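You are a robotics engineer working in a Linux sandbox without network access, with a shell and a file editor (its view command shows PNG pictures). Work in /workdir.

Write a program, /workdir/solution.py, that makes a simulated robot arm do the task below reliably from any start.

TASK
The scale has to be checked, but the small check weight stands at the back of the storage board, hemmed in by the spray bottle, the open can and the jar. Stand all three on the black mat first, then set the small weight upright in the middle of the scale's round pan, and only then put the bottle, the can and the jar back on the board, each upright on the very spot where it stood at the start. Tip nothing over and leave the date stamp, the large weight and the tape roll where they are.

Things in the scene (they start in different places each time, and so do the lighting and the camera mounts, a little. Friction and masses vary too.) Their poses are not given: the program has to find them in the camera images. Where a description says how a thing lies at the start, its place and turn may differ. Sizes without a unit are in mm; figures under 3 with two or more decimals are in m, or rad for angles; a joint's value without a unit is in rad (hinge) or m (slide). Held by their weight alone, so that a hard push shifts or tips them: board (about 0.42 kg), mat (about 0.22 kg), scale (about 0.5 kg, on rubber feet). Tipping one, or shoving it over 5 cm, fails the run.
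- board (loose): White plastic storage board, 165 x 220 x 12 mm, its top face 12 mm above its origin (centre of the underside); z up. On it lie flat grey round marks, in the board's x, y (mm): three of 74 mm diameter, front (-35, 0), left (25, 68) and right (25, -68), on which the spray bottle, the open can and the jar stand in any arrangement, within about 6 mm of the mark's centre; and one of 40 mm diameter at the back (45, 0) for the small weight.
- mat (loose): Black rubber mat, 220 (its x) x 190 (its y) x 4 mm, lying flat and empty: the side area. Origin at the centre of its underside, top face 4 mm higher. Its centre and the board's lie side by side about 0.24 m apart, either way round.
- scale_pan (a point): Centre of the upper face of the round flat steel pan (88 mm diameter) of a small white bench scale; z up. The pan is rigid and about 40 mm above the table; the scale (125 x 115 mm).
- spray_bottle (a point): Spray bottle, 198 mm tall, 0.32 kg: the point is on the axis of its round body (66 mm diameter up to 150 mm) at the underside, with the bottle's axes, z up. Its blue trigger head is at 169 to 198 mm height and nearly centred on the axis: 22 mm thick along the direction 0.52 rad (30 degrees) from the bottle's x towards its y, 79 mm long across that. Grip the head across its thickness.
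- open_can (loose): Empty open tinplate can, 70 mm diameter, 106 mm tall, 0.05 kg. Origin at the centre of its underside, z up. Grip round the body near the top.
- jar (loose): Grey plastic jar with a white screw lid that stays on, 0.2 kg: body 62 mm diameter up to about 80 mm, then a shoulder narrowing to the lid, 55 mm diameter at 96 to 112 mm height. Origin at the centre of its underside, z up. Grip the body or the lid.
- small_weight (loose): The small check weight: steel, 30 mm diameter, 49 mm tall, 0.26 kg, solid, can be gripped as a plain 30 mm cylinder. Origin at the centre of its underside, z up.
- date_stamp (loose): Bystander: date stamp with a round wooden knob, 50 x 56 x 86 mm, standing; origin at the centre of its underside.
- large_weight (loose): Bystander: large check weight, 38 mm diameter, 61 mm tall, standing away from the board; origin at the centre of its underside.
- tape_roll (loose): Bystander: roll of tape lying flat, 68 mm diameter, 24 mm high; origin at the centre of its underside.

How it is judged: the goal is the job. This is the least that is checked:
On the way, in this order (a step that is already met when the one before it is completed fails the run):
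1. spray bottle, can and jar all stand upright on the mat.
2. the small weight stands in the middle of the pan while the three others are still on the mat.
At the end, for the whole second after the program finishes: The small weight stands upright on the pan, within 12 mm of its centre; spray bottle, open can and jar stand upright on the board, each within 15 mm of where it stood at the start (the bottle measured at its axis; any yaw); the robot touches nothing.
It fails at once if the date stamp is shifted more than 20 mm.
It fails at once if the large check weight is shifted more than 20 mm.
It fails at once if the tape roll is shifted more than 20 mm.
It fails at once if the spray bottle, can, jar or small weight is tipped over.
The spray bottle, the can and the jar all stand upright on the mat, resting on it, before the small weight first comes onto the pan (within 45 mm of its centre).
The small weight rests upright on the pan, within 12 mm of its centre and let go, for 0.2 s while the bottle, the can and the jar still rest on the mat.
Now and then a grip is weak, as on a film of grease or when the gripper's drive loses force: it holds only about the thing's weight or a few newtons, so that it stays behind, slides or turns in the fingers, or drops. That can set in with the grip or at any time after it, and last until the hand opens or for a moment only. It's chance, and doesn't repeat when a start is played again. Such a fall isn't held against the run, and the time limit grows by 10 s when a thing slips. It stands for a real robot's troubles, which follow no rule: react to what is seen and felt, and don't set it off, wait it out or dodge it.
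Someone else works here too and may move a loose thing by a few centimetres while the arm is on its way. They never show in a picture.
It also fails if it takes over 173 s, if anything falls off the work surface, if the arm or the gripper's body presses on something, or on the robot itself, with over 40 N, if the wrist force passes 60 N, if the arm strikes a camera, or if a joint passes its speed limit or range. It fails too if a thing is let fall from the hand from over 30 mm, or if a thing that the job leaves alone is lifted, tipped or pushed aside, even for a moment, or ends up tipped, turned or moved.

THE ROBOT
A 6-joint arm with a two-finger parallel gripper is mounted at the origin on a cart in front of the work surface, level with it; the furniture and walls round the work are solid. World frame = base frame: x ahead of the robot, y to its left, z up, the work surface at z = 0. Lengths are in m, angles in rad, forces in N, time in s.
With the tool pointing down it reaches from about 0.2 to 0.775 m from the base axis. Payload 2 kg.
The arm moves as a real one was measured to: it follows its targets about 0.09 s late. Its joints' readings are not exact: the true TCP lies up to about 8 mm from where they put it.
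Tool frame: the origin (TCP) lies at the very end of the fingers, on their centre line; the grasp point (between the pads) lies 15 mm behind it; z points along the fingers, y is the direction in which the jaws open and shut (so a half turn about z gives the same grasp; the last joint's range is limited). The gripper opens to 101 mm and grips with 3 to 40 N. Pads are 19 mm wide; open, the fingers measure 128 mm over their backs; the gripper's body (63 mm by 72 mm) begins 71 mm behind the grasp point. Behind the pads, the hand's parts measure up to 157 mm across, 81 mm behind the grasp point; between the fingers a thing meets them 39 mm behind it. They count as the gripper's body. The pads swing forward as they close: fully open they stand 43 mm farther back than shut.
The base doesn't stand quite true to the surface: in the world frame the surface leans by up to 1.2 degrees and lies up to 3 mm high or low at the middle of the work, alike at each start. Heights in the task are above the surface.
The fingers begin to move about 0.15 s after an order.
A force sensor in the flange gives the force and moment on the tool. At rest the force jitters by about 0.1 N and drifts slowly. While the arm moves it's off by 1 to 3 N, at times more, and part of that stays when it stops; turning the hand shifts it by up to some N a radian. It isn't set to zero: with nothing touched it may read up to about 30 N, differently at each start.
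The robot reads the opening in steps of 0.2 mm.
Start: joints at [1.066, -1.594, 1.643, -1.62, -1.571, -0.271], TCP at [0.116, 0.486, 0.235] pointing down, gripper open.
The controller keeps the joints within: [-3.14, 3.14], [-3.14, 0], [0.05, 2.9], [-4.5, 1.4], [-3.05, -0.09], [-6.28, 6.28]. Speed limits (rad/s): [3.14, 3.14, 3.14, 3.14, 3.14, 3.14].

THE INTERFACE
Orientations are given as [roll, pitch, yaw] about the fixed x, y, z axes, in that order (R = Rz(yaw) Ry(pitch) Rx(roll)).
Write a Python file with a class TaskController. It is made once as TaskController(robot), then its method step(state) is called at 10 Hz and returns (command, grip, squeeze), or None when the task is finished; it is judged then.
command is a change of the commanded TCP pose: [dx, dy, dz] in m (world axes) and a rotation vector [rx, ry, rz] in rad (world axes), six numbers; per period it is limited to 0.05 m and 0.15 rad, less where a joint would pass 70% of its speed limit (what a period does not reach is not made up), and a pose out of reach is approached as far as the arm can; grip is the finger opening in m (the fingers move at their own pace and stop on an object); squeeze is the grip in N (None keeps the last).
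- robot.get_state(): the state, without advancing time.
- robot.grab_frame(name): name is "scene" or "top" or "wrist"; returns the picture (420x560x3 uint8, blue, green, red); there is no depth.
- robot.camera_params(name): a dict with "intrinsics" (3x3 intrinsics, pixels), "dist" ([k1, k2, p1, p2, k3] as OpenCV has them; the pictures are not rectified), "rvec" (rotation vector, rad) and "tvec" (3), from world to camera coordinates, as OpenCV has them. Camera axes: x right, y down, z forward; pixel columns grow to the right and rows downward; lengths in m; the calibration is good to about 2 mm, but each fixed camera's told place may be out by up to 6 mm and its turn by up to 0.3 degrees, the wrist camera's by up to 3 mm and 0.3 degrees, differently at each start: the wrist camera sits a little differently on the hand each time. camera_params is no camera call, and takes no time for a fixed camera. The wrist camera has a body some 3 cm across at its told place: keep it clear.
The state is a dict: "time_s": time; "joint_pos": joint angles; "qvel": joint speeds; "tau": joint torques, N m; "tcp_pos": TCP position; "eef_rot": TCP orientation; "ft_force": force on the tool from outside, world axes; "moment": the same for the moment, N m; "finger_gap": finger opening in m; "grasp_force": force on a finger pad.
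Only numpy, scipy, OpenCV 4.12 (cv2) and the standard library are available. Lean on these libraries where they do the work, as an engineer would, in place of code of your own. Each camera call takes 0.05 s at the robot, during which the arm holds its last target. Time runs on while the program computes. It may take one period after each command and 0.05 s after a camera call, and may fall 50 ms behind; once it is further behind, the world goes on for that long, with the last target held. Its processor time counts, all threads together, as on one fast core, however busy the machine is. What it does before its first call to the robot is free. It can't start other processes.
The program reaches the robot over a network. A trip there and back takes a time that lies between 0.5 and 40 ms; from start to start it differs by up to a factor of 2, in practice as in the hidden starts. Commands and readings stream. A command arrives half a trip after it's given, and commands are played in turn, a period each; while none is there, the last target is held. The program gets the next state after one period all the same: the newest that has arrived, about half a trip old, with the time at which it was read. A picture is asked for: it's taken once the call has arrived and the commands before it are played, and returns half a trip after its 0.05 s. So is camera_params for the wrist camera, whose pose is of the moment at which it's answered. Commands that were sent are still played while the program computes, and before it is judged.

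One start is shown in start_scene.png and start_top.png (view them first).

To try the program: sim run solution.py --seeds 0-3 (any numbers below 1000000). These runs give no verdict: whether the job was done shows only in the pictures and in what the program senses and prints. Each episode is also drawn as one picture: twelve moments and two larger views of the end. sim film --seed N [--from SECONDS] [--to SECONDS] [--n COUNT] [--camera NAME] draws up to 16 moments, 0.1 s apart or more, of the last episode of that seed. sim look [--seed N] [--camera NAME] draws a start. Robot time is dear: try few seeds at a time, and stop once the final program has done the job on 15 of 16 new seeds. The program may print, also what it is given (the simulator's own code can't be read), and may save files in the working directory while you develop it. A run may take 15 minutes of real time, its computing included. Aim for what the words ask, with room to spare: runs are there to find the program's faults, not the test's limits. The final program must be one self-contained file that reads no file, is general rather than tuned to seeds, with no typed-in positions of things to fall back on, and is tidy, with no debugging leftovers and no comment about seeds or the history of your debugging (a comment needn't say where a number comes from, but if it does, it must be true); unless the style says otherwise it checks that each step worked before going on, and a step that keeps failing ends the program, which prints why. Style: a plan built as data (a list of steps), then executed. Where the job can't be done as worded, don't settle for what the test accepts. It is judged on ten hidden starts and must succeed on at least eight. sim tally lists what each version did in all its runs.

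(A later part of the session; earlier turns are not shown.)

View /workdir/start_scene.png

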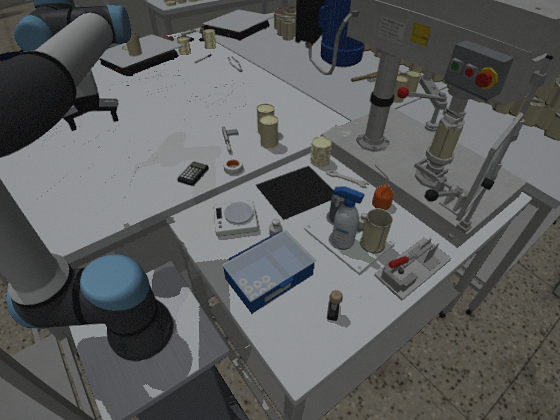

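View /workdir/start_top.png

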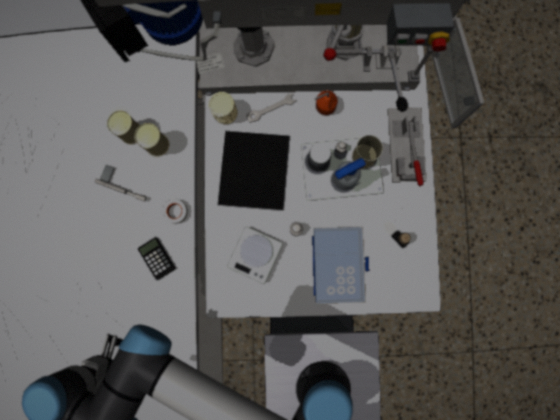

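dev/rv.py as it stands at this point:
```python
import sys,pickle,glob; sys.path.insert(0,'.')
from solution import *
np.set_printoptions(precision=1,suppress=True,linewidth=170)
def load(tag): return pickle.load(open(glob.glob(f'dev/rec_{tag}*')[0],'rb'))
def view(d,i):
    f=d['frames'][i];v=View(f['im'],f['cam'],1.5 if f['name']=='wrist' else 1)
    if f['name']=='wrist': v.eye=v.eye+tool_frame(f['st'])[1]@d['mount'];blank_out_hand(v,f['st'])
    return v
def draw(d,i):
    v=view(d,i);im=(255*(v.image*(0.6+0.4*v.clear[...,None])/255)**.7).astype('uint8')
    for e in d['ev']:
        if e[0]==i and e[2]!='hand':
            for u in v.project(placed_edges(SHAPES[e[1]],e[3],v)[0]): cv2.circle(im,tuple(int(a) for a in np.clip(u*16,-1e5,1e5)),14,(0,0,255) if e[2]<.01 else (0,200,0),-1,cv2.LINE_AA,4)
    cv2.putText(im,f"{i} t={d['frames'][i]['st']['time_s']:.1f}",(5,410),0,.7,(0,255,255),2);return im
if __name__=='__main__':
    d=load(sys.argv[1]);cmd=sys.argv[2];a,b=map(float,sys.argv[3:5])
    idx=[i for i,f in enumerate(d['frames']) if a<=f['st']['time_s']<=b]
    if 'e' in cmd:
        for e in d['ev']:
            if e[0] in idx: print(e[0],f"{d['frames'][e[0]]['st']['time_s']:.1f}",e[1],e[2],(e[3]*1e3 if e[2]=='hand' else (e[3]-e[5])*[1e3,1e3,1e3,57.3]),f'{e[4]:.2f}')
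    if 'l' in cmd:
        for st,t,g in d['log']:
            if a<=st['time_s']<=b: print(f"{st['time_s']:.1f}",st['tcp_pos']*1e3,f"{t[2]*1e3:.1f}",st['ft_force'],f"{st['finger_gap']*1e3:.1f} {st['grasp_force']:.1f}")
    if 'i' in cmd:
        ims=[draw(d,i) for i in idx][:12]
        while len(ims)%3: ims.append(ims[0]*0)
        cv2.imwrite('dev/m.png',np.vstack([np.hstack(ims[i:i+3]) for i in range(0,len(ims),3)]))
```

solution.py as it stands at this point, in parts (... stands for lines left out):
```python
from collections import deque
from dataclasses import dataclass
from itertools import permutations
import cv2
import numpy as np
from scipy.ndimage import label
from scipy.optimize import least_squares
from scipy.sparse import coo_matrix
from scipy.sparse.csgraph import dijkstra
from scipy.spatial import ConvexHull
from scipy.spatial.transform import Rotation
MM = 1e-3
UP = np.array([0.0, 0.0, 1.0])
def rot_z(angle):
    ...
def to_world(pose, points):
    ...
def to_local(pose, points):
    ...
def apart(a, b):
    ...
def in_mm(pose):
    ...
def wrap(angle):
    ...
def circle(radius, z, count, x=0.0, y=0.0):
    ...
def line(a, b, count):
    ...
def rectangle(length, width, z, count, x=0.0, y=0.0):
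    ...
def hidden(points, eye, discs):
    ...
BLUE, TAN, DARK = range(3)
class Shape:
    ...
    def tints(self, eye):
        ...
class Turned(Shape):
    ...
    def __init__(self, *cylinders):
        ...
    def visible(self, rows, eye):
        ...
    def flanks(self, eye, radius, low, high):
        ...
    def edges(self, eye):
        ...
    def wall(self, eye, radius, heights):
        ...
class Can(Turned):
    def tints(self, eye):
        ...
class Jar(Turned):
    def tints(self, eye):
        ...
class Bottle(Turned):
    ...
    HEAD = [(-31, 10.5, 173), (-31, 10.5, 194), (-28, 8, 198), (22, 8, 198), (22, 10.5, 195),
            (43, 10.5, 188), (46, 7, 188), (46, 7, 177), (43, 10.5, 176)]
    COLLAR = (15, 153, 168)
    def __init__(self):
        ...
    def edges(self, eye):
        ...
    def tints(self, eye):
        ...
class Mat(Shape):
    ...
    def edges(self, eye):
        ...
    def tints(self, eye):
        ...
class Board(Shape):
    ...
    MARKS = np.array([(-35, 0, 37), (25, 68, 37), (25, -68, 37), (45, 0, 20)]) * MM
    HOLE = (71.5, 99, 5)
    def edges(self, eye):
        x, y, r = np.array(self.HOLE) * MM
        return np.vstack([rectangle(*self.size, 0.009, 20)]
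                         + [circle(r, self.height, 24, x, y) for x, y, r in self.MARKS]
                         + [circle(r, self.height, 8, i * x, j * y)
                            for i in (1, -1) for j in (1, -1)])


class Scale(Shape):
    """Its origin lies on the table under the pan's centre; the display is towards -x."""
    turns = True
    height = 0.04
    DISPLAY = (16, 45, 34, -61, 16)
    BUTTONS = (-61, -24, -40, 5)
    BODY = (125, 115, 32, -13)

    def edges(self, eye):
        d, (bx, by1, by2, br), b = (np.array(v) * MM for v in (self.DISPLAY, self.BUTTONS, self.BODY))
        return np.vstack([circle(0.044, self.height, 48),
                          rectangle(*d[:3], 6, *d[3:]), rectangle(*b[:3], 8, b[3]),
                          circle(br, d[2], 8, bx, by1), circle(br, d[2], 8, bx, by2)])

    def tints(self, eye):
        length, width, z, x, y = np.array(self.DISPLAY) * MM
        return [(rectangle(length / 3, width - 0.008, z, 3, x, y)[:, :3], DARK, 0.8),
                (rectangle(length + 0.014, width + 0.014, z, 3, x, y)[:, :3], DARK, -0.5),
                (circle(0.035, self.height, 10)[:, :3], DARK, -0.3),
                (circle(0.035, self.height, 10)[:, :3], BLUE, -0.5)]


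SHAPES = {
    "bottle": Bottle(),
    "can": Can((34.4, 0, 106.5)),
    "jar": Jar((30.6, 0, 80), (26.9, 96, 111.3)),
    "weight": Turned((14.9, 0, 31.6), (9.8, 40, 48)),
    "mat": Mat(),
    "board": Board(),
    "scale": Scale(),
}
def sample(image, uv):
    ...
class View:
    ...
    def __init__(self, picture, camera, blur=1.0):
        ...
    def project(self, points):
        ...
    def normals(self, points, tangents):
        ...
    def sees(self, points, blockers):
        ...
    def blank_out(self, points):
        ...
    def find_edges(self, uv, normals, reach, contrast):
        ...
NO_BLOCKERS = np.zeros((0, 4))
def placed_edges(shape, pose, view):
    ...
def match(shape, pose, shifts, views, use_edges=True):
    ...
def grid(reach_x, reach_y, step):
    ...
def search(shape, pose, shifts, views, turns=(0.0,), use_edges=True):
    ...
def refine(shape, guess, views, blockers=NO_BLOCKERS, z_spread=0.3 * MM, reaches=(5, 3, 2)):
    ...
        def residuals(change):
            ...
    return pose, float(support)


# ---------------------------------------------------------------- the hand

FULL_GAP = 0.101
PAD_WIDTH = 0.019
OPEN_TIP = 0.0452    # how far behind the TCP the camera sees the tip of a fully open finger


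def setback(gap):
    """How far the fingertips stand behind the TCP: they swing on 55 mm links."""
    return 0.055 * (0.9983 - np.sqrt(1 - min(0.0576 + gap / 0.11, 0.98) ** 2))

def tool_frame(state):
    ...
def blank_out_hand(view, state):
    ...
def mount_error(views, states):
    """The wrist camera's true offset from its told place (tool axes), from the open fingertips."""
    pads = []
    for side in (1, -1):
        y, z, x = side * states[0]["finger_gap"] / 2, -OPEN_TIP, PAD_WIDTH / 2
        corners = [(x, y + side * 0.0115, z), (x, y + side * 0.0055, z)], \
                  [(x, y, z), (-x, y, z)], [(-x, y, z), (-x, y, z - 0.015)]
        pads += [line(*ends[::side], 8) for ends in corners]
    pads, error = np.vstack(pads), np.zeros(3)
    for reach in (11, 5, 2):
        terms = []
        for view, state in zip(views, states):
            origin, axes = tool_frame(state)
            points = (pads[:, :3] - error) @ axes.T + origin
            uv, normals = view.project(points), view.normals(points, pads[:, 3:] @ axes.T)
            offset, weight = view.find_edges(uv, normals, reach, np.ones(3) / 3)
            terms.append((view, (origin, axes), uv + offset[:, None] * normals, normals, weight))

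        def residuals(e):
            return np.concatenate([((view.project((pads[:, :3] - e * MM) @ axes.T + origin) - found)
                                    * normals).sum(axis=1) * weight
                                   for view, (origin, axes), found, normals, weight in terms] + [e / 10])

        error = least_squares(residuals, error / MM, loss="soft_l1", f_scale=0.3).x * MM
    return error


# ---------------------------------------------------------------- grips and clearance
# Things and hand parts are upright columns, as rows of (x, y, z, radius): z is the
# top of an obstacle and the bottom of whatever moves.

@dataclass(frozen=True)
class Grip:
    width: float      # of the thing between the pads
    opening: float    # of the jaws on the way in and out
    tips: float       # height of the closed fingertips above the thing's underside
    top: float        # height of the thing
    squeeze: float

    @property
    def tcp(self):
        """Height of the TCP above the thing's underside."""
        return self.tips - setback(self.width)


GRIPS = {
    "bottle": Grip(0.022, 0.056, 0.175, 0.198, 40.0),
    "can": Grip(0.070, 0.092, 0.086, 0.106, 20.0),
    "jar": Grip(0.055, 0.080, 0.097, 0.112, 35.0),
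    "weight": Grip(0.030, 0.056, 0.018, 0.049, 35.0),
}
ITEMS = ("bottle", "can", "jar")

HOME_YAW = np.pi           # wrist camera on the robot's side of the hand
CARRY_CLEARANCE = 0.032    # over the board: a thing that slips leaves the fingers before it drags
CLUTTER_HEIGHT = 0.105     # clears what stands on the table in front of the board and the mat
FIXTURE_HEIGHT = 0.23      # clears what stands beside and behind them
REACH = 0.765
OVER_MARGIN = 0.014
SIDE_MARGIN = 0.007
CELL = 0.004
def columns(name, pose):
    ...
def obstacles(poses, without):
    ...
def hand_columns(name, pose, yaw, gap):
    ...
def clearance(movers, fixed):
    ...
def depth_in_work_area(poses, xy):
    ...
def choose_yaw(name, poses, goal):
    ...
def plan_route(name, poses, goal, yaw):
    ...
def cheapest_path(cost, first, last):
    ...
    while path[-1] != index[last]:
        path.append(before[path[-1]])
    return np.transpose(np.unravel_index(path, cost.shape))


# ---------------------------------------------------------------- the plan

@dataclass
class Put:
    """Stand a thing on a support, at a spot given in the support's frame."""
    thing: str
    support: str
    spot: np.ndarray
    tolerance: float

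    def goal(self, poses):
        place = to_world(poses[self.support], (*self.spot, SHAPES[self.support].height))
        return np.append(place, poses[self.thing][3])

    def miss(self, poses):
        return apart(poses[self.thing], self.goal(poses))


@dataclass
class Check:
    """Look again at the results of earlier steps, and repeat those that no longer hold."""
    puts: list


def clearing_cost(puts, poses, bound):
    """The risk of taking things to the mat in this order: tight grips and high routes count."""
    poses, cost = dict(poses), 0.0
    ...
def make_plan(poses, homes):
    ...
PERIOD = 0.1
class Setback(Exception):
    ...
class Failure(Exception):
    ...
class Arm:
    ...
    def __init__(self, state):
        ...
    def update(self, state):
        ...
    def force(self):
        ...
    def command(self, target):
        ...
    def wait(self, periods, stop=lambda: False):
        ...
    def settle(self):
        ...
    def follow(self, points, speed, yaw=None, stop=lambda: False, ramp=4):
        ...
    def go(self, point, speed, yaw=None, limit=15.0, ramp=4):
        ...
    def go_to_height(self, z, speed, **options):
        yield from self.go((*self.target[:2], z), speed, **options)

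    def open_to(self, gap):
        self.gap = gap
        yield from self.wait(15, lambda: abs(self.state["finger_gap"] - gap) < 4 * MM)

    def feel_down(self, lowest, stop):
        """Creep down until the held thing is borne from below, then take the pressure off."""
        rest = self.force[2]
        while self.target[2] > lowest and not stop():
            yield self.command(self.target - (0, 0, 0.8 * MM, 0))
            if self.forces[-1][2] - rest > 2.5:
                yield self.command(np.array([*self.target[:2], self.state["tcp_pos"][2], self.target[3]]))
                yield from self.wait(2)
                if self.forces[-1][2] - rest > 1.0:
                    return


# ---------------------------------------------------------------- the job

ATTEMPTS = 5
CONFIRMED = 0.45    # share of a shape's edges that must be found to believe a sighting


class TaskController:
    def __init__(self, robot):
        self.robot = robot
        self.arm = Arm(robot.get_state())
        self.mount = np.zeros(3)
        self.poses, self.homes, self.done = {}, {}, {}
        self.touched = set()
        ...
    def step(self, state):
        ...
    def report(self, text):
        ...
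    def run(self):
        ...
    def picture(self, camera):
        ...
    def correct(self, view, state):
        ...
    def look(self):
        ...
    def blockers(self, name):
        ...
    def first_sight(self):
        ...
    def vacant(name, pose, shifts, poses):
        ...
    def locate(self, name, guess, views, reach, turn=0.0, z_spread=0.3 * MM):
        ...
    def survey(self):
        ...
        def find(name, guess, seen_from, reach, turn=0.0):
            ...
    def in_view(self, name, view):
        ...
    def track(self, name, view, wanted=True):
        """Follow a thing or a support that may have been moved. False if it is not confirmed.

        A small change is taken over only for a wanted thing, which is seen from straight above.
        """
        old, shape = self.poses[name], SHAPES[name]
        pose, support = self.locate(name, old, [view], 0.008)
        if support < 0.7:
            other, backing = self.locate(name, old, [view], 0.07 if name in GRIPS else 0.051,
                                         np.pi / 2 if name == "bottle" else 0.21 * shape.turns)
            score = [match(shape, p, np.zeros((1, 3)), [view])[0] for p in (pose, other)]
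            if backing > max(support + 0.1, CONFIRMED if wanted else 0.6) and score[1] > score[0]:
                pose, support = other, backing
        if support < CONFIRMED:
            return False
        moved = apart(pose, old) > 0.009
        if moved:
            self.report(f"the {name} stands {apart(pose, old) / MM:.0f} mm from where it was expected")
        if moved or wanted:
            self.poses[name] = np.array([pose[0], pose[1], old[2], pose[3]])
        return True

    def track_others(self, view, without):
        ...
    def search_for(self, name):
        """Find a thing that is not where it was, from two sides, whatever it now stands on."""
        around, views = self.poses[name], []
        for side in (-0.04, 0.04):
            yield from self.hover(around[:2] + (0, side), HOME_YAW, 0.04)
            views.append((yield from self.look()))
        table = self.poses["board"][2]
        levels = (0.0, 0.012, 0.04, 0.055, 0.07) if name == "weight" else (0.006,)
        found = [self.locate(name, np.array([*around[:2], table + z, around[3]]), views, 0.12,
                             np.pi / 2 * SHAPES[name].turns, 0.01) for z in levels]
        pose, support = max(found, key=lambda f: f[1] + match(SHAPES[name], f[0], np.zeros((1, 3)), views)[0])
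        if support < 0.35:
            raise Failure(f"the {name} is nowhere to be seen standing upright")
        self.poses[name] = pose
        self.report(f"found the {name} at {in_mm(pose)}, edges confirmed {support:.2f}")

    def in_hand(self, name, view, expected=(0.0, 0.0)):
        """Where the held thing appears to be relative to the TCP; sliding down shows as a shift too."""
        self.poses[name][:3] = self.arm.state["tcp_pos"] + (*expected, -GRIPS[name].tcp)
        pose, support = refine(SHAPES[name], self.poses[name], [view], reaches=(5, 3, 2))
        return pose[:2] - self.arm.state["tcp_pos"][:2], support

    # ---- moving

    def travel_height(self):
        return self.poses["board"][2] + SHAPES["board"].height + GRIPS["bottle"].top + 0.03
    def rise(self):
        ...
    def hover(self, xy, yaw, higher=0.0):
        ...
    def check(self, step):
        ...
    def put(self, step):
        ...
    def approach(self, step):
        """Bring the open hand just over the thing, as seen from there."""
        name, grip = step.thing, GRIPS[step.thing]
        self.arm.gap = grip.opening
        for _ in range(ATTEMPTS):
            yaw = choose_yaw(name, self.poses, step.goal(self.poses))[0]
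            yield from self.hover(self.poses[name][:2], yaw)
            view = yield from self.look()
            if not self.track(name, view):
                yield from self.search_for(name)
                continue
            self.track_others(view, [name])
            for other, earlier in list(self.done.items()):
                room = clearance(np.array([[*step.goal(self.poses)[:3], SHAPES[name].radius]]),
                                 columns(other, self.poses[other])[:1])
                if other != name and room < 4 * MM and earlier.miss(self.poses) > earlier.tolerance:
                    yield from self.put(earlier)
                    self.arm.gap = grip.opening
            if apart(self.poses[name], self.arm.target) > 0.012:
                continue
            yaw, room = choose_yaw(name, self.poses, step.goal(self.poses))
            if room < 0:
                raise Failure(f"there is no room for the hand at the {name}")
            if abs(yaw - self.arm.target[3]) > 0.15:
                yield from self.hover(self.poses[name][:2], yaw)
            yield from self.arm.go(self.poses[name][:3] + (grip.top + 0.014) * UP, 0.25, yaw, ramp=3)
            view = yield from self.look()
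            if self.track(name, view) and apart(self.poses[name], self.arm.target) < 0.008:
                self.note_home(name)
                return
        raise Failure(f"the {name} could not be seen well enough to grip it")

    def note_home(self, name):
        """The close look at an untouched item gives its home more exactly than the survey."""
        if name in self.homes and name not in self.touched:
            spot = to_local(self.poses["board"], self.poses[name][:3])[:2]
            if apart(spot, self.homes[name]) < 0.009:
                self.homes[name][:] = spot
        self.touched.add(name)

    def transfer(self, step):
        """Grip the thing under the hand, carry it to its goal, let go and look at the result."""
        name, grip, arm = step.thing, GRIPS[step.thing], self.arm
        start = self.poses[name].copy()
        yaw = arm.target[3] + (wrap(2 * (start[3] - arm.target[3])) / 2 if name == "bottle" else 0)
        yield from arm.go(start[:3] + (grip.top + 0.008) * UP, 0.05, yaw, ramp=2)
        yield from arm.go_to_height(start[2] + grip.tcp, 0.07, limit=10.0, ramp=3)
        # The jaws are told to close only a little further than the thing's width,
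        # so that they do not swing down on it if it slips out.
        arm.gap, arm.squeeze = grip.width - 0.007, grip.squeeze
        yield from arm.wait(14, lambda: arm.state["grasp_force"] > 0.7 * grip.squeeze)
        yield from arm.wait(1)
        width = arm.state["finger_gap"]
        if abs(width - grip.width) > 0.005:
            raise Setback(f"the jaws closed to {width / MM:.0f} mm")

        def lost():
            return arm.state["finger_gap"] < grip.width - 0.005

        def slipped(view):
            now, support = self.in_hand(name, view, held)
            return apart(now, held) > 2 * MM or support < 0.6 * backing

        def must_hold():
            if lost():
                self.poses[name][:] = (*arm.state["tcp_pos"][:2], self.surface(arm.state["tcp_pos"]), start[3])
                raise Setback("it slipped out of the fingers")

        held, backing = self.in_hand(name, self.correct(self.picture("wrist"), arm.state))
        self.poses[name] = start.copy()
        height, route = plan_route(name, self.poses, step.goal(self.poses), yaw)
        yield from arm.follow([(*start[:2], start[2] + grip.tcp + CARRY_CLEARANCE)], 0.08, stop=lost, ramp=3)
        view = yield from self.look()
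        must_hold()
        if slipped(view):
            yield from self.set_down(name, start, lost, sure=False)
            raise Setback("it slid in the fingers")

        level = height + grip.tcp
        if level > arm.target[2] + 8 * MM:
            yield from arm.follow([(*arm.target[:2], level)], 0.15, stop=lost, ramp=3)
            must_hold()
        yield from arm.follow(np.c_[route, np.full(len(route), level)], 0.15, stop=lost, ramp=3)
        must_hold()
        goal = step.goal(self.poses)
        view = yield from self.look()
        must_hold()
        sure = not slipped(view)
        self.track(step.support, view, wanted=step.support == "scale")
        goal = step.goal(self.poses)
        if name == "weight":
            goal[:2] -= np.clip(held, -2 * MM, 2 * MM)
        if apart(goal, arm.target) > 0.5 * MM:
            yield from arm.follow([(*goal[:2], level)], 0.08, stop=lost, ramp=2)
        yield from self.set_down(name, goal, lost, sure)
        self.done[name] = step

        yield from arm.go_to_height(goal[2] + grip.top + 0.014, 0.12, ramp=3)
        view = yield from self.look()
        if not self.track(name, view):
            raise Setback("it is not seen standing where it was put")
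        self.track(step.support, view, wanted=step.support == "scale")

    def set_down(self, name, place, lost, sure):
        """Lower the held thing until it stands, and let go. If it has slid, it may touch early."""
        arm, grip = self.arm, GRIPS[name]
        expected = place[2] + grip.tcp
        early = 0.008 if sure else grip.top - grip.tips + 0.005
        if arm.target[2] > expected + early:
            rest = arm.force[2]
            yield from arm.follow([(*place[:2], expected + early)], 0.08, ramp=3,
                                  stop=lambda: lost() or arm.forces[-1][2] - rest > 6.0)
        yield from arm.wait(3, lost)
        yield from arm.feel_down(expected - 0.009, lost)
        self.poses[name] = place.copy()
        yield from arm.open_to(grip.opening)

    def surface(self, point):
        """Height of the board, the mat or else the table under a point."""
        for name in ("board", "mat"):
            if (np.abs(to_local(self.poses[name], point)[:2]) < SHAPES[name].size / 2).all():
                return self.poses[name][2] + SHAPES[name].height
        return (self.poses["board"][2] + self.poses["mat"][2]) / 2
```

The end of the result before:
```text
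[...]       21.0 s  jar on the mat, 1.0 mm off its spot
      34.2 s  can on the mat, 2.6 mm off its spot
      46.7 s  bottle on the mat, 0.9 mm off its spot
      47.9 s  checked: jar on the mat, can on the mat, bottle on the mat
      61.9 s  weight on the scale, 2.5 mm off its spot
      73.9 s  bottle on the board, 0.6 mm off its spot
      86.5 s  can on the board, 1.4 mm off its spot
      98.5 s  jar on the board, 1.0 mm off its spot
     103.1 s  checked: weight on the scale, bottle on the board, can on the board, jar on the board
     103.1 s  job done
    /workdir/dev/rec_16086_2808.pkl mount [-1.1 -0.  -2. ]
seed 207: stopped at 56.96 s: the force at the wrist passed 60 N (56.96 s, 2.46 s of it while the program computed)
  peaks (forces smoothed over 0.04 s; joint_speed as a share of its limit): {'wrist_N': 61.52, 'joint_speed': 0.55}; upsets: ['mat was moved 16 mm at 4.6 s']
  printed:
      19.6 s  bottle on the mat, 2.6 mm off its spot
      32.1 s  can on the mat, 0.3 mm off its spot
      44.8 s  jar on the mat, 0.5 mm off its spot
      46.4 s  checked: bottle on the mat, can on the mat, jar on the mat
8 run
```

```bash
cd /workdir; sim film --seed 207 --from 47 --to 57 --n 12 --camera wrist; sim film --seed 205 --from 49 --to 64 --n 12 --camera wrist; python3 dev/rv.py 15967 e 49 74; python3 dev/rv.py 15960 l 51 54
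```

```text
picture: /workdir/pics/part_0_207.png
picture: /workdir/pics/part_1_205.png
24 49.1 mat 0.008 [-1.4  0.4 -0.  -0.2] 0.98
24 49.1 can 0.008 [-0.7 -1.   0.   0. ] 0.86
24 49.1 jar 0.008 [-1.4  0.4  0.   0. ] 0.91
24 49.1 bottle 0.008 [-0.6  1.6 -0.   0.7] 0.71
25 50.6 weight 0.008 [ 0.4  0.  -0.   0. ] 0.77
25 50.6 mat 0.008 [-4.9  0.2  0.  -0. ] 1.00
25 50.6 board 0.008 [ 0.5  0.2  0.1 -0.3] 0.82
26 52.0 weight 0.008 [ 0.3 -1.  -0.   0. ] 0.78
27 53.8 weight hand [0.3 0.1] 0.63
28 54.9 weight hand [0.2 0.3] 0.70
29 59.7 weight hand [0.3 0.2] 0.69
29 59.7 scale 0.008 [-0.7 -0.8  0.   0.4] 0.68
29 59.7 scale 0.051 [-0.7 -0.8  0.   0.3] 0.69
30 73.1 weight 0.008 [-1.6  1.  -0.   0. ] 0.82
30 73.1 scale 0.008 [0.2 0.2 0.1 0.1] 0.59
30 73.1 scale 0.051 [0.2 0.2 0.1 0.1] 0.59
51.1 [638.7 174.6  63.1] 51.5 [ 0.8 11.9  4.5] 55.9 0.0
51.2 [638.7 174.6  58.5] 44.5 [ 0.3 11.2  4.4] 55.9 0.0
51.3 [638.7 174.6  52. ] 37.5 [ 0.6 12.2  3.9] 55.9 0.0
51.4 [638.7 174.6  45. ] 30.5 [ 0.9 12.1  4.3] 55.9 0.0
51.5 [638.7 174.6  38. ] 25.9 [ 0.8 11.3  4.6] 55.9 0.0
51.6 [638.6 174.6  31.2] 23.6 [ 0.3 11.7  3.5] 55.9 0.0
51.7 [638.6 174.6  26.4] 23.6 [ 0.6 11.5  4.2] 55.9 0.0
51.8 [638.6 174.6  23.9] 23.6 [ 0.3 11.7  4.1] 55.9 0.0
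51.9 [638.6 174.6  23.5] 23.6 [ 0.5 11.8  4. ] 54.1 0.0
52.0 [638.7 174.6  23.5] 23.6 [ 0.5 11.6  4.2] 41.4 0.0
52.1 [638.7 174.5  23.6] 23.6 [-2.4  9.3 18.8] 29.6 23.9
52.2 [638.9 174.5  23.9] 23.6 [ 0.4 11.3  7.3] 29.1 32.3
52.3 [638.9 174.5  23.8] 25.7 [ 0.7 10.9  5.4] 29.8 15.6
52.5 [638.7 174.5  23.9] 30.0 [ 0.6 11.1  2.6] 29.8 12.1
52.6 [638.5 174.5  25.7] 36.4 [ 0.2 11.1  2.4] 29.8 11.3
52.7 [638.5 174.5  29.8] 42.8 [ 0.8 11.2  2.7] 29.8 11.3
52.8 [638.6 174.6  35.8] 49.2 [ 0.2 11.9  2.5] 29.6 11.3
52.9 [638.6 174.6  42.3] 53.4 [ 0.3 12.1  2.2] 29.6 11.3
53.0 [638.6 174.7  48.4] 55.6 [ 0.4 11.9  3. ] 29.1 11.3
53.1 [638.8 174.7  52.9] 55.6 [ 1.3 12.4 12.2] 25.1 4.0
53.2 [638.8 174.6  55.3] 55.6 [ 0.2 11.9  4.3] 23.0 0.0
53.3 [638.7 174.6  55.6] 55.6 [ 0.4 11.5  3.6] 23.0 0.0
53.4 [638.7 174.6  55.6] 55.6 [ 0.2 11.8  4. ] 23.0 0.0
53.6 [638.7 174.6  55.6] 55.6 [ 0.4 11.9  3.6] 23.0 0.0
53.7 [638.7 174.6  55.6] 55.6 [ 0.2 11.9  4. ] 25.1 0.0
53.8 [638.7 174.6  55.5] 55.6 [ 0.2 11.8  4.2] 37.6 0.0
53.9 [638.7 174.6  55.6] 55.6 [ 0.3 11.7  3.8] 50.3 0.0
54.0 [638.7 174.6  55.6] 64.2 [ 0.2 11.7  3.7] 55.9 0.0
```

View /workdir/pics/part_0_207.png

View /workdir/pics/part_1_205.png

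```bash
cd /workdir; python3 dev/rv.py 15967 l 59.5 73 | awk 'NR%3==0'
```

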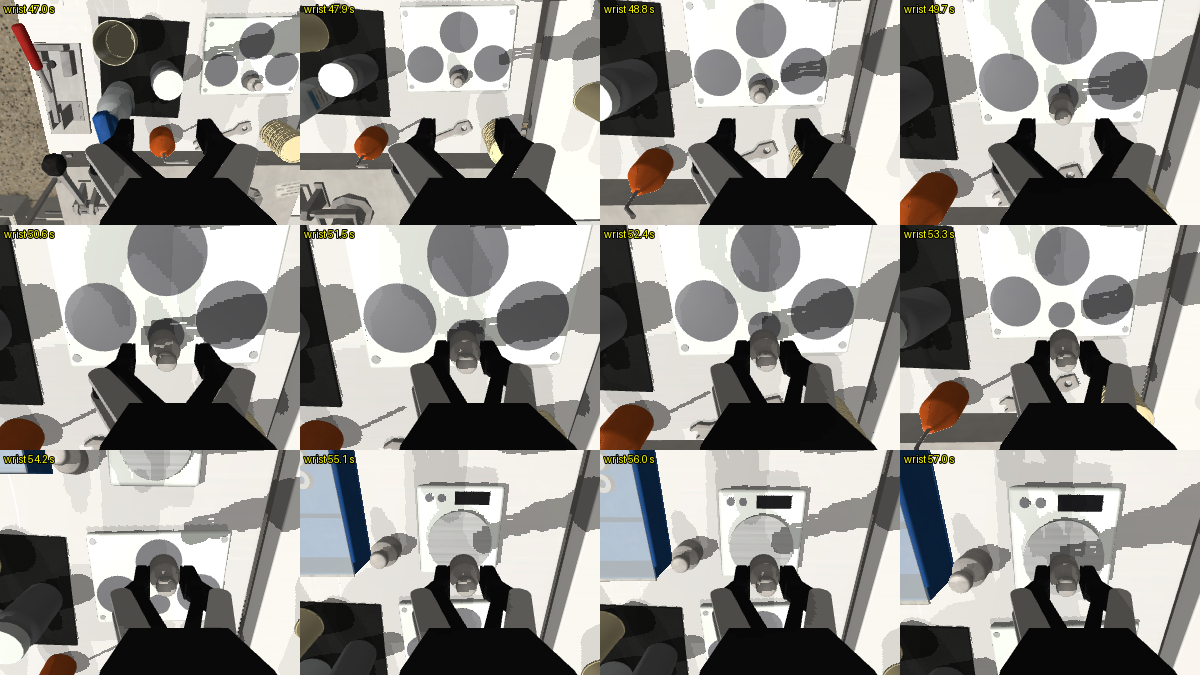

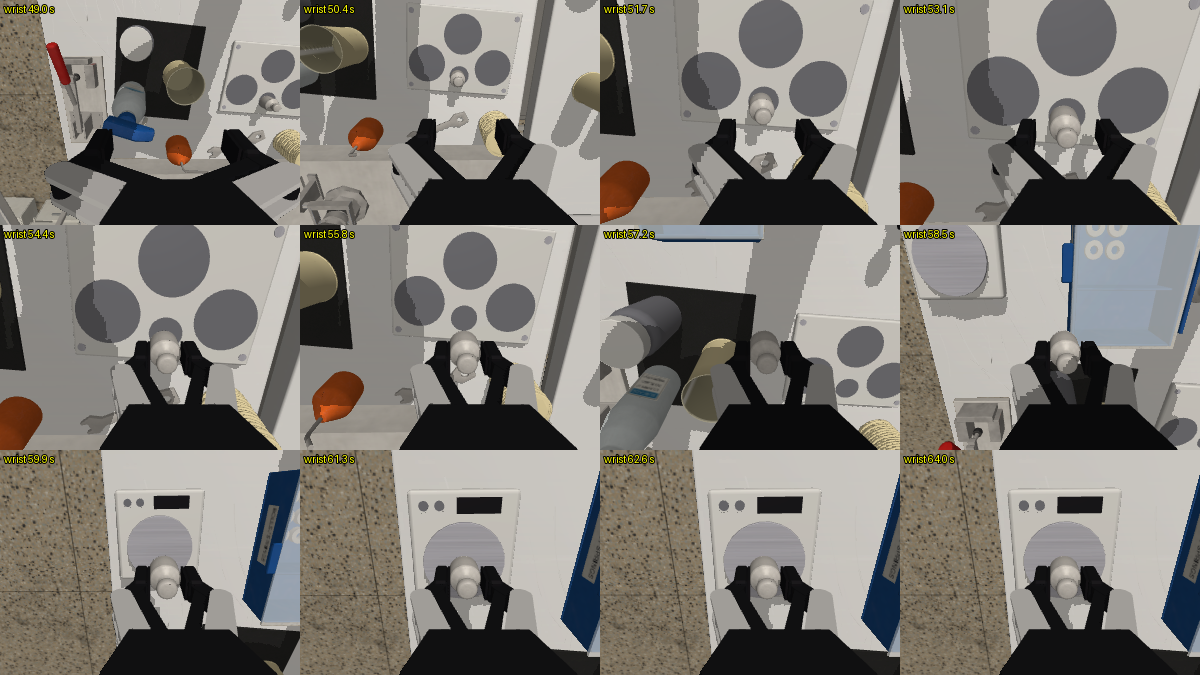

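```text
59.7 [ 466.6 -232.9  113.7] 113.9 [-6.1 20.5  5.1] 29.1 32.1
60.3 [ 466.3 -233.5  113.5] 106.4 [-5.7 20.4  5.2] 29.1 32.1
60.6 [ 466.3 -233.6   99.8] 84.0 [-5.9 20.3  4.8] 29.1 32.1
60.9 [ 466.2 -233.5   77.4] 64.2 [-5.6 19.8  5. ] 29.1 32.1
61.2 [ 466.1 -233.5   62. ] 61.7 [-5.8 21.   4.4] 29.1 32.1
61.5 [ 466.2 -233.5   61.4] 60.1 [-5.6 20.8  5. ] 29.1 32.1
61.8 [ 466.2 -233.5   59.2] 57.7 [-5.7 20.3  4.6] 29.1 32.1
62.1 [ 466.3 -233.6   58.5] 58.7 [-5.7 20.5  5.3] 29.1 32.1
62.4 [ 466.5 -233.7   58.2] 58.2 [-7.7 22.3 13.7] 29.1 32.9
62.7 [ 466.3 -233.5   58. ] 57.4 [-5.7 20.2  4.7] 29.1 32.1
63.0 [ 466.5 -233.7   57.2] 57.7 [-7.  22.3 14. ] 29.1 32.9
63.3 [ 466.2 -233.5   57.4] 56.1 [-6.2 20.9  6.7] 29.1 32.1
63.6 [ 466.3 -233.6   56.9] 57.2 [-6.  20.7  4.8] 29.1 32.1
63.9 [ 466.4 -233.7   56.7] 56.7 [-7.6 22.1 14.3] 29.1 32.9
64.2 [ 466.2 -233.5   56.5] 55.9 [-6.  20.2  4.7] 29.1 32.1
64.5 [ 466.6 -233.7   55.7] 56.2 [-6.7 22.2 13.8] 29.1 33.0
64.8 [ 466.2 -233.5   55.9] 54.6 [-6.3 20.6  6.1] 29.1 32.1
65.1 [ 466.3 -233.6   55.4] 55.7 [-6.1 20.8  4.9] 29.1 32.1
65.4 [ 466.4 -233.7   55.2] 55.2 [-7.6 22.4 14.2] 29.1 32.9
65.7 [ 466.3 -233.5   55. ] 54.4 [-5.6 20.1  5. ] 29.1 32.1
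66.0 [ 466.6 -233.7   54.2] 54.7 [-7.1 22.2 13.8] 29.1 33.0
66.3 [ 466.2 -233.5   54.4] 53.1 [-6.2 20.4  6.2] 29.1 32.1
66.6 [ 466.3 -233.6   54. ] 54.2 [-6.4 20.2  4.6] 29.1 32.1
66.9 [ 466.4 -233.7   53.7] 53.7 [-7.8 22.1 14.1] 29.1 33.0
67.2 [ 466.2 -233.5   53.5] 52.9 [-5.7 20.5  5. ] 29.1 32.1
67.5 [ 466.6 -233.7   52.7] 53.2 [-6.7 21.8 13.6] 29.1 33.0
67.8 [ 466.2 -233.5   52.9] 51.6 [-6.2 20.5  5.9] 29.1 32.1
68.1 [ 466.3 -233.6   52.4] 52.7 [-5.7 20.5  4.7] 29.1 32.1
68.4 [ 466.5 -233.7   52.2] 52.2 [-7.7 22.2 13.8] 29.1 33.0
68.7 [ 466.3 -233.5   52. ] 51.4 [-6.1 20.1  4.8] 29.1 32.1
69.0 [ 466.6 -233.7   51.2] 51.7 [-7.  22.  13.8] 29.1 33.0
69.3 [ 466.2 -233.5   51.4] 50.1 [-6.1 20.4  5.8] 29.1 32.1
69.6 [ 466.3 -233.6   50.9] 51.2 [-5.6 20.7  4.8] 29.1 32.1
69.9 [ 466.5 -233.7   50.7] 50.7 [-7.7 22.6 14. ] 29.1 33.0
70.2 [ 466.2 -233.5   50.5] 49.9 [-5.8 20.3  4.7] 29.1 32.1
70.5 [ 466.6 -233.7   49.7] 50.2 [-7.  22.1 13.7] 29.1 33.0
70.8 [ 466.2 -233.5   49.9] 48.6 [-6.1 20.4  5.9] 29.1 32.1
71.1 [ 466.3 -233.6   49.5] 49.7 [-6.  20.4  5. ] 29.1 32.1
71.4 [ 466.5 -233.7   49.2] 49.2 [-7.7 22.4 14.2] 29.1 33.0
71.7 [ 466.5 -233.7   49.3] 49.2 [-5.7 20.   7.5] 29.1 32.3
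72.0 [ 466.4 -233.6   49.2] 49.2 [-6.4 20.6  7.7] 42.8 0.0
72.3 [ 466.3 -233.5   52.5] 70.2 [-5.9 20.4  6.5] 55.9 0.0
72.6 [ 466.4 -233.7   79.2] 98.2 [-5.8 20.3  6.6] 55.9 0.0
72.9 [ 466.5 -233.7  100.9] 101.7 [-5.6 20.1  7.9] 55.9 0.0
```

```bash
cd /workdir; cat > dev/z3.py <<'E'
import sys,os; sys.path.insert(0,'dev')
from rv import *
from scipy.optimize import minimize
data=[]
for f in sorted(glob.glob('dev/rec_*')):
    d=pickle.load(open(f,'rb'));L=d['log'];gf=np.array([l[0]['grasp_force'] for l in L]);on=np.flatnonzero(np.diff((gf>0.3)*1)==1)+1;off=np.flatnonzero(np.diff((gf>0.3)*1)==-1)
    P=d['frames'][6]['poses'];s='';w=None
    for a,b in zip(on,off):
        g=gf[a+3:b-1]
        if len(g) and g.min()<.8*g.max(): s+=f' WEAK t={L[a][0]["time_s"]:.0f} {g.min():.0f}'
        if abs(L[a+3][0]['finger_gap']-.0295)<.002 and L[b][0]['tcp_pos'][0]<.52:
            F=np.array([l[0]['ft_force'][2] for l in L[a+20:b]]);k=np.argmax(F-np.median(F)>2.5)+a+20
            w=P['board'][2]+L[k][0]['tcp_pos'][2]-L[a][0]['tcp_pos'][2]+.012-.04
    print(f[8:18],'mat',P['mat'][:3]*1e3,'board',P['board'][:3]*1e3,'scale',P['scale'][:3]*1e3,f'touch {w*1e3:.1f}',s)
    ev={e[0]:e for e in d['ev'] if e[1]=='scale'}
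    data.append([(view(d,i),np.array([*ev[i][3][:2],w,ev[i][3][3]])) for i in list(ev)[:3]])
def mk(x):
    s=Scale();s.DISPLAY=(x[0],x[1],x[2],x[3],x[4]);s.BUTTONS=(x[5],x[6],x[7],x[8]);s.BODY=tuple(x[9:13]);return s
x0=np.array(Scale.DISPLAY+Scale.BUTTONS+Scale.BODY,float)
V=[a for v in data for a in v[:2]][::2]+[v[1] for v in data[::2]]
f=lambda x:-np.mean([match(mk(x),p,np.zeros((1,3)),[v])[0] for v,p in V])
x=x0
for it in range(3):
    V=[(v,refine(mk(x),p,[v],reaches=(4,2))[0]) for v,p in V]
    def g(x):
        s=mk(x);s.tints=lambda e:[];return -np.mean([match(s,p,np.zeros((1,3)),[v])[0] for v,p in V])
    for j in range(13):
        c=[x+np.eye(13)[j]*k for k in np.arange(-2,2.1,.25)];x=min(c,key=g)
    print(g(x),x)
for s in (mk(x0),mk(x)):
    for j in range(2): print(np.array([(refine(s,v[j][1],[v[j][0]],z_spread=.01)[0][2]-v[j][1][2])*1e3 for v in data]))
    print(np.array([(refine(s,v[0][1],[v[0][0],v[1][0]],z_spread=.01)[0][2]-v[0][1][2])*1e3 for v in data]))
E
OMP_NUM_THREADS=1 python3 dev/z3.py
```

```text
15516_2507 mat [622.8 -47.7  -3.4] board [615.3 190.7  -6.8] scale [ 416.6 -227.4   -3.4] touch 3.1 
15769_2650 mat [597.8 -67.5  -2.1] board [576.5 181.3  -5.8] scale [372.6 220.4  -7.8] touch -4.9 
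15773_2648 mat [585.9 -75.2  -2.6] board [572.7 178.9  -7.6] scale [372.7 190.4  -8.4] touch -6.0 
15777_2649 mat [571.7 189.2  -7.9] board [571.3 -53.4  -3.2] scale [377.8 187.5 -11.2] touch -8.2 
15777_2652 mat [607.1 200.3  -7.2] board [610.  -44.9  -2.6] scale [389.8 182.1 -11.2] touch -5.5 
15933_2742 mat [596.7 -65.8  -0.7] board [595.4 181.4  -4.6] scale [ 394.2 -212.8   -2.7] touch 4.5 
15937_2743 mat [616.1 -71.3  -0.6] board [614.2 175.4  -3.4] scale [395.2 194.4  -8.8] touch -2.3 
15960_2741 mat [590.7 -71.5  -0.6] board [596.5 175.3  -3.5] scale [ 384.4 -241.1   -0.9] touch 6.4 
15967_2744 mat [607.5 -54.4  -0.5] board [618.4 185.3  -6.1] scale [ 466.8 -233.    -1.3] touch 3.7 
16062_2792 mat [600.1 -64.5  -0.6] board [612.3 189.5  -4. ] scale [ 433.8 -224.7    0. ] touch 5.7 
16086_2808 mat [589.4 -67.6   0.4] board [585.7 184.   -5.6] scale [ 412.  -217.7   -1.5] touch 4.0 
-0.18498036966604345 [ 15.2  44.8  34.2 -60.5  15.8 -61.  -24.  -39.8   4.8 125.8 113.   30.  -13. ]
-0.18956070437150843 [ 15.2  44.5  35.2 -60.2  15.5 -61.  -23.8 -39.8   4.8 125.2 112.   29.  -13.2]
-0.19502980218214147 [ 15.   44.2  36.2 -60.2  15.5 -60.8 -23.8 -39.8   4.8 123.5 112.8  27.  -13.8]
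[0. 0. 0. 0. 0. 0. 0. 0. 0. 0. 0.]
[-2.9 -3.4 -3.1 -1.  -2.4 -3.6 -4.2 -5.1 -1.7 -6.2 -4.1]
[-2.9 -3.2 -3.1 -0.9 -2.5 -3.6 -4.2 -5.  -1.7 -5.7 -4. ]
[0. 0. 0. 0. 0. 0. 0. 0. 0. 0. 0.]
[-2.4 -1.3 -0.7  1.4 -0.3 -1.  -1.7 -2.  -1.1 -2.8 -0.3]
[-2.4 -1.5 -1.5  1.4 -0.6 -0.9 -1.7 -2.  -1.  -2.6 -0.5]
```

```bash
cd /workdir; python3 - <<'E'
s=open('solution.py').read()
def R(a,b):
    global s
    assert s.count(a)==1,(a,s.count(a)); s=s.replace(a,b)
def B(a,b,new):
    global s
    i=s.index(a);j=s.index(b,i) if b else len(s); s=s[:i]+new+s[j:]
R('OPEN_TIP = 0.0452 ','OPEN_TIP = 0.0445 ')
B('class Scale(Shape)','SHAPES = {','''class Scale(Shape):
    """Its origin lies on the table under the pan's centre; the display is towards -x."""
    turns = True
    height = 0.04

    def display(self, border, count):
        return rectangle(0.015 + 2 * border, 0.0443 + 2 * border, 0.036, count, -0.0602, 0.0155)

    def edges(self, eye):
        buttons = [circle(0.0048, 0.036, 8, -0.0608, y) for y in (-0.0238, -0.0398)]
        return np.vstack([circle(0.044, self.height, 48), self.display(0.0, 6), *buttons,
                          rectangle(0.124, 0.113, 0.028, 8, -0.0135)])

    def tints(self, eye):
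        pan = circle(0.035, self.height, 10)[:, :3]
        return [(self.display(-0.005, 3)[:, :3], DARK, 0.8), (self.display(0.007, 3)[:, :3], DARK, -0.5),
                (pan, DARK, -0.3), (pan, BLUE, -0.5)]


''')
R('0.198, 40.0)','0.198, 34.0)');R('0.106, 20.0)','0.106, 18.0)');R('0.112, 35.0)','0.112, 27.0)');R('0.049, 35.0)','0.049, 25.0)')
B('    def feel_down','# ---------------------------------------------------------------- the job','''    def feel_down(self, creep_from, lowest, top_speed, stop):
        """Go down, ever more slowly, until the held thing is borne from below; take the pressure off."""
        rest, doubted = self.force[2], False
        step = 0.0
        while self.target[2] > lowest and not stop():
            step = min(step + 3 * MM, top_speed * PERIOD,
                       0.8 * MM + 0.25 * max(0.0, self.target[2] - creep_from))
            yield self.command(self.target - (0, 0, step, 0))
            push = self.forces[-1][2] - rest
            if push > (2.5 if step < 2 * MM else 4.0):
                yield self.command(np.array([*self.target[:2], self.state["tcp_pos"][2], self.target[3]]))
                if doubted or push > 6.0 or self.forces[-1][2] - rest > 2.0:
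                    return
                doubted, step = True, 0.0


''')
# tracking
R('''        pose, support = self.locate(name, old, [view], 0.008)
''','''        z_spread = 0.006 if name == "scale" else 0.3 * MM
        pose, support = self.locate(name, old, [view], 0.008, 0.0, z_spread)
''')
R('''else 0.21 * shape.turns)''','''else 0.21 * shape.turns, z_spread)''')
R('''            self.poses[name] = np.array([pose[0], pose[1], old[2], pose[3]])
''','''            self.poses[name] = pose
''')
B('    def transfer(self, step)','    def surface(self','''    def transfer(self, step):
        """Grip the thing under the hand, carry it to its goal, let go and look at the result."""
        name, start = step.thing, self.poses[step.thing].copy()
        hold = yield from self.grasp(name)
        yield from self.arm.follow([start[:3] + (hold.grip.tcp + CARRY_CLEARANCE) * UP], 0.08,
                                   stop=hold.failing, ramp=3)
        if hold.failing() or self.has_slid(hold, (yield from self.look())):
            yield from self.set_down(hold, start, slid=True)
            raise Setback("the grip did not hold it")

        for _ in range(3):
            yield from self.carry(hold, step.goal(self.poses), start[2])
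            view = yield from self.look()
            slid = hold.failing() or self.has_slid(hold, view)
            if hold.lost():
                yield from self.abandon(hold)
            self.track(step.support, view, wanted=step.support == "scale")
            self.track_others(view, (name, step.support))
            if apart(step.goal(self.poses), self.arm.target) < 0.008:
                break
        else:
            raise Failure(f"the {step.support} keeps moving")
        goal = step.goal(self.poses)
        if apart(goal, self.arm.target) > 0.5 * MM:
            yield from self.arm.follow([(*goal[:2], self.arm.target[2])], 0.04, ramp=2)
        yield from self.set_down(hold, goal, slid)
        self.done[name] = step

        yield from self.arm.go_to_height(goal[2] + hold.grip.top + LOOK_GAP, 0.12, ramp=3)
        view = yield from self.look()
        if not self.track(name, view):
            raise Setback("it is not seen standing where it was put")
        self.track(step.support, view, wanted=step.support == "scale")

    def grasp(self, name):
        """Close the jaws on the thing under the hand and return the Hold."""
        arm, grip, pose = self.arm, GRIPS[name], self.poses[name]
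        yaw = arm.target[3] + (wrap(2 * (pose[3] - arm.target[3])) / 2 if name == "bottle" else 0)
        yield from arm.go(pose[:3] + (grip.top + 0.008) * UP, 0.05, yaw, ramp=2)
        yield from arm.go_to_height(pose[2] + grip.tcp, 0.07, limit=10.0, ramp=3)
        # The jaws are told to close only a little further than the thing's width,
        # so that they do not swing down on it if it slips out.
        arm.gap, arm.squeeze = grip.width - 0.008, grip.squeeze
        yield from arm.wait(14, lambda: arm.state["grasp_force"] > 0.7 * grip.squeeze)
        yield from arm.wait(1)
        if abs(arm.state["finger_gap"] - grip.width) > 0.005:
            raise Setback(f"the jaws closed to {arm.state['finger_gap'] / MM:.0f} mm")
        view = self.correct(self.picture("wrist"), arm.state)
        return Hold(arm, name, *self.in_hand(name, view))

    def carry(self, hold, goal, base):
        """Take the held thing over its goal. If the grip fades, stand it on the first flat place."""
        name, arm = hold.name, self.arm
        self.poses[name][:3] = (*arm.target[:2], base)
        height, route = plan_route(name, self.poses, goal, arm.target[3])
        level = max(height + hold.grip.tcp, arm.target[2])

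        def interrupted():
            return hold.lost() or (hold.failing() and self.can_stand(name, arm.target))

        legs = [np.c_[route, np.full(len(route), level)]]
        if level > arm.target[2] + 8 * MM:
            legs.insert(0, [(*arm.target[:2], level)])
        for leg in legs:
            if (yield from arm.follow(leg, 0.15, stop=interrupted, ramp=3)):
                yield from self.abandon(hold)

    def can_stand(self, name, point):
        """Whether a thing could be stood here: flat on the board or the mat, and clear of the others."""
        radius = SHAPES[name].radius
        on_flat = any((np.abs(to_local(self.poses[n], point[:3])[:2]) < SHAPES[n].size / 2 - 0.7 * radius).all()
                      for n in ("board", "mat"))
        pose = np.array([*point[:2], self.surface(point), self.poses[name][3]])
        parts = np.vstack([(*pose[:3], radius), hand_columns(name, pose, point[3], GRIPS[name].opening)])
        return on_flat and clearance(parts, obstacles(self.poses, name)) > 4 * MM

    def abandon(self, hold):
        """Give up a carry on the spot."""
        here = self.arm.target
        place = np.array([*here[:2], self.surface(here), self.poses[hold.name][3]])
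        dropped = hold.lost()
        yield from self.set_down(hold, place, slid=True)
        raise Setback("it slipped out of the fingers" if dropped else "the grip faded on the way")

    def set_down(self, hold, place, slid):
        """Lower the held thing until it stands, and let go. If it has slid, it may touch early."""
        expected = place[2] + hold.grip.tcp
        if slid:
            yield from self.arm.follow([(*self.arm.target[:2], min(self.arm.target[2], expected + 0.036))],
                                       0.1, stop=hold.lost, ramp=2)
            yield from self.arm.wait(2, hold.lost)
        yield from self.arm.feel_down(expected + 0.006, expected - 0.01, 0.015 if slid else 0.08, hold.lost)
        self.poses[hold.name] = place.copy()
        yield from self.arm.open_to(hold.grip.opening)

''')
R('to_local(self.poses[name], point)[:2]','to_local(self.poses[name], point[:3])[:2]')
R('''        self.poses[name][:3] = self.arm.state["tcp_pos"] + (*expected, -GRIPS[name].tcp)
        pose, support = refine(SHAPES[name], self.poses[name], [view], reaches=(5, 3, 2))
        return pose[:2] - self.arm.state["tcp_pos"][:2], support
''','''        self.poses[name][:3] = self.arm.state["tcp_pos"] + (*expected, -GRIPS[name].tcp)
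        pose, support = refine(SHAPES[name], self.poses[name], [view], reaches=(5, 3, 2))
        return pose[:2] - self.arm.state["tcp_pos"][:2], support

    def has_slid(self, hold, view):
        offset, support = self.in_hand(hold.name, view, hold.offset)
        return apart(offset, hold.offset) > 2 * MM or support < 0.6 * hold.support
''')
R('(grip.top + 0.014) * UP','(grip.top + LOOK_GAP) * UP')
R('ATTEMPTS = 5\n','''ATTEMPTS = 5
LOOK_GAP = 0.014    # TCP over a thing's top for a close look at it
''')
R('''class TaskController:''','''@dataclass
class Hold:
    """A thing in the hand, and how it looked just after the jaws closed."""
    arm: Arm
    name: str
    offset: np.ndarray
    support: float

    @property
    def grip(self):
        return GRIPS[self.name]

    def lost(self):
        return self.arm.state["finger_gap"] < self.grip.width - 0.006

    def failing(self):
        return self.lost() or self.arm.state["grasp_force"] < 0.55 * self.grip.squeeze


class TaskController:''')
open('solution.py','w').write(s)
E
cat > dev/dbg_tail.py <<'E'


import pickle, os, time
_Base = TaskController
class _Rec:
    def __init__(s, r): s.r=r; s.n=0
    def get_state(s): return s.r.get_state()
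    def grab_frame(s,n):
        s.im=s.r.grab_frame(n); return s.im
    def camera_params(s,n):
        c=s.r.camera_params(n); s.n+=1; s.c.out('frames',dict(name=n,im=s.im,cam=c,st=s.c.arm.state,poses={k:v.copy() for k,v in s.c.poses.items()})); return c
class TaskController(_Base):
    def out(s,k,v): pickle.dump((k,v),s.f); s.f.flush()
    def __init__(s, r):
        f=f'/workdir/dev/log_{int(time.time())%100000}_{os.getpid()}.pkl'; print(f); s.f=open(f,'wb')
        s.rec=_Rec(r); s.rec.c=s; super().__init__(s.rec)
    def locate(s,name,guess,views,reach,*a,**k):
        p,q=super().locate(name,guess,views,reach,*a,**k)
        s.out('ev',(s.rec.n-1,name,reach,p.copy(),q,guess.copy())); return p,q
    def in_hand(s,name,view,*a):
        p,q=super().in_hand(name,view,*a); s.out('ev',(s.rec.n-1,name,'hand',p@rot_z(s.arm.target[3])[:2,:2],q,None)); return p,q
    def survey(s):
        yield from super().survey()
        print('mount',np.round(s.mount*1e3,1)); s.out('mount',s.mount); s.out('poses',s.poses)
        if MODE=='survey': raise Failure('survey only')
    def carry(s,hold,goal,base):
        s.nc=getattr(s,'nc',0)+1
        for i,c in enumerate(super().carry(hold,goal,base)):
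            if MODE=='slip' and SLIP.get(s.nc)==i: s.arm.squeeze=3.0; print('inject',hold.name)
            yield c
    def approach(s,step):
        s.na=getattr(s,'na',0)+1
        if MODE=='shift' and s.na in (1,2,4,5,6,7):
            a=s.na*2.1; s.poses[step.thing]=s.poses[step.thing]+(.035*np.cos(a),.035*np.sin(a),0,.5*(step.thing=='bottle')); print('inject shift')
        yield from super().approach(step)
    def step(s, st):
        try: c=super().step(st)
        except Exception:
            import traceback; print(traceback.format_exc()); c=None
        s.out('log',(st,s.arm.target.copy(),s.arm.gap))
        return c
E
cat > dev/go.sh <<'E'
cd /workdir; (cat solution.py dev/dbg_tail.py; echo "MODE='$2'"; echo "SLIP=${3:-None}") > dev/dbg.py; sim run dev/dbg.py --seeds $1 | grep -v "drawn,\|  printed:"
E
python3 - <<'E'
s=open('/workdir/dev/rv.py').read()
s=s.replace("def load(tag): return pickle.load(open(glob.glob(f'dev/rec_{tag}*')[0],'rb'))","""def load(tag):
    g=glob.glob(f'dev/rec_{tag}*')
    if g: return pickle.load(open(g[0],'rb'))
    f=open(glob.glob(f'dev/log_{tag}*')[0],'rb');d=dict(frames=[],log=[],ev=[],mount=np.zeros(3))
    try:
        while 1:
            k,v=pickle.load(f)
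            if k in('mount','poses'): d[k]=v
            else: d[k].append(v)
    except EOFError: return d""")
open('/workdir/dev/rv.py','w').write(s)
E
bash dev/go.sh 205,207
```

```text
seed 205: ran (107.96 s, 3.0 s of it while the program computed)
  peaks (forces smoothed over 0.04 s; joint_speed as a share of its limit): {'wrist_N': 14.25, 'joint_speed': 0.65}; upsets: ['mat was moved 21 mm at 11.8 s']
    /workdir/dev/log_16332_3004.pkl
       8.1 s  mat at (612, -64, -1) mm, edges confirmed 1.00
       8.1 s  scale at (340, -254, 0) mm, edges confirmed 0.91
       8.1 s  bottle at (592, 188, 14) mm, edges confirmed 0.52
       8.1 s  can at (648, 118, 4) mm, edges confirmed 0.80
       8.1 s  jar at (652, 251, 8) mm, edges confirmed 0.79
       8.1 s  board at (624, 185, -3) mm, edges confirmed 0.70
       8.1 s  weight at (671, 178, 6) mm, edges confirmed 0.85
    mount [-2.4  1.4  0.9]
      17.2 s  the mat stands 23 mm from where it was expected
      21.0 s  can on the mat, 1.2 mm off its spot
      33.9 s  bottle on the mat, 0.4 mm off its spot
      46.0 s  jar on the mat, 0.9 mm off its spot
      47.6 s  checked: can on the mat, bottle on the mat, jar on the mat
      61.9 s  weight on the scale, 1.4 mm off its spot
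      74.7 s  jar on the board, 0.9 mm off its spot
      88.0 s  bottle on the board, 0.9 mm off its spot
     101.3 s  can on the board, 1.3 mm off its spot
     106.5 s  checked: weight on the scale, jar on the board, bottle on the board, can on the board
     106.5 s  job done
seed 207: ran (101.35 s, 2.86 s of it while the program computed)
  peaks (forces smoothed over 0.04 s; joint_speed as a share of its limit): {'wrist_N': 18.82, 'joint_speed': 0.55}; upsets: ['mat was moved 16 mm at 4.5 s']
    /workdir/dev/log_16332_3005.pkl
       7.5 s  mat at (633, -76, -1) mm, edges confirmed 1.00
       7.5 s  scale at (401, 160, -8) mm, edges confirmed 0.95
       7.5 s  bottle at (624, 106, 4) mm, edges confirmed 0.68
       7.5 s  can at (563, 173, 10) mm, edges confirmed 0.84
       7.5 s  jar at (619, 239, 8) mm, edges confirmed 0.79
       7.5 s  board at (597, 170, -5) mm, edges confirmed 0.76
       7.5 s  weight at (648, 167, 5) mm, edges confirmed 0.78
    mount [-2.2  1.7 -0.3]
      19.2 s  bottle on the mat, 2.5 mm off its spot
      31.1 s  can on the mat, 1.1 mm off its spot
      43.5 s  jar on the mat, 0.5 mm off its spot
      45.1 s  checked: bottle on the mat, can on the mat, jar on the mat
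      57.7 s  weight on the scale, 1.3 mm off its spot
      70.1 s  jar on the board, 0.5 mm off its spot
      82.8 s  can on the board, 0.2 mm off its spot
      94.5 s  bottle on the board, 0.8 mm off its spot
      99.6 s  bottle on the board, 0.7 mm off its spot
      99.6 s  checked: weight on the scale, jar on the board, can on the board, bottle on the board
     100.0 s  job done
2 run
```

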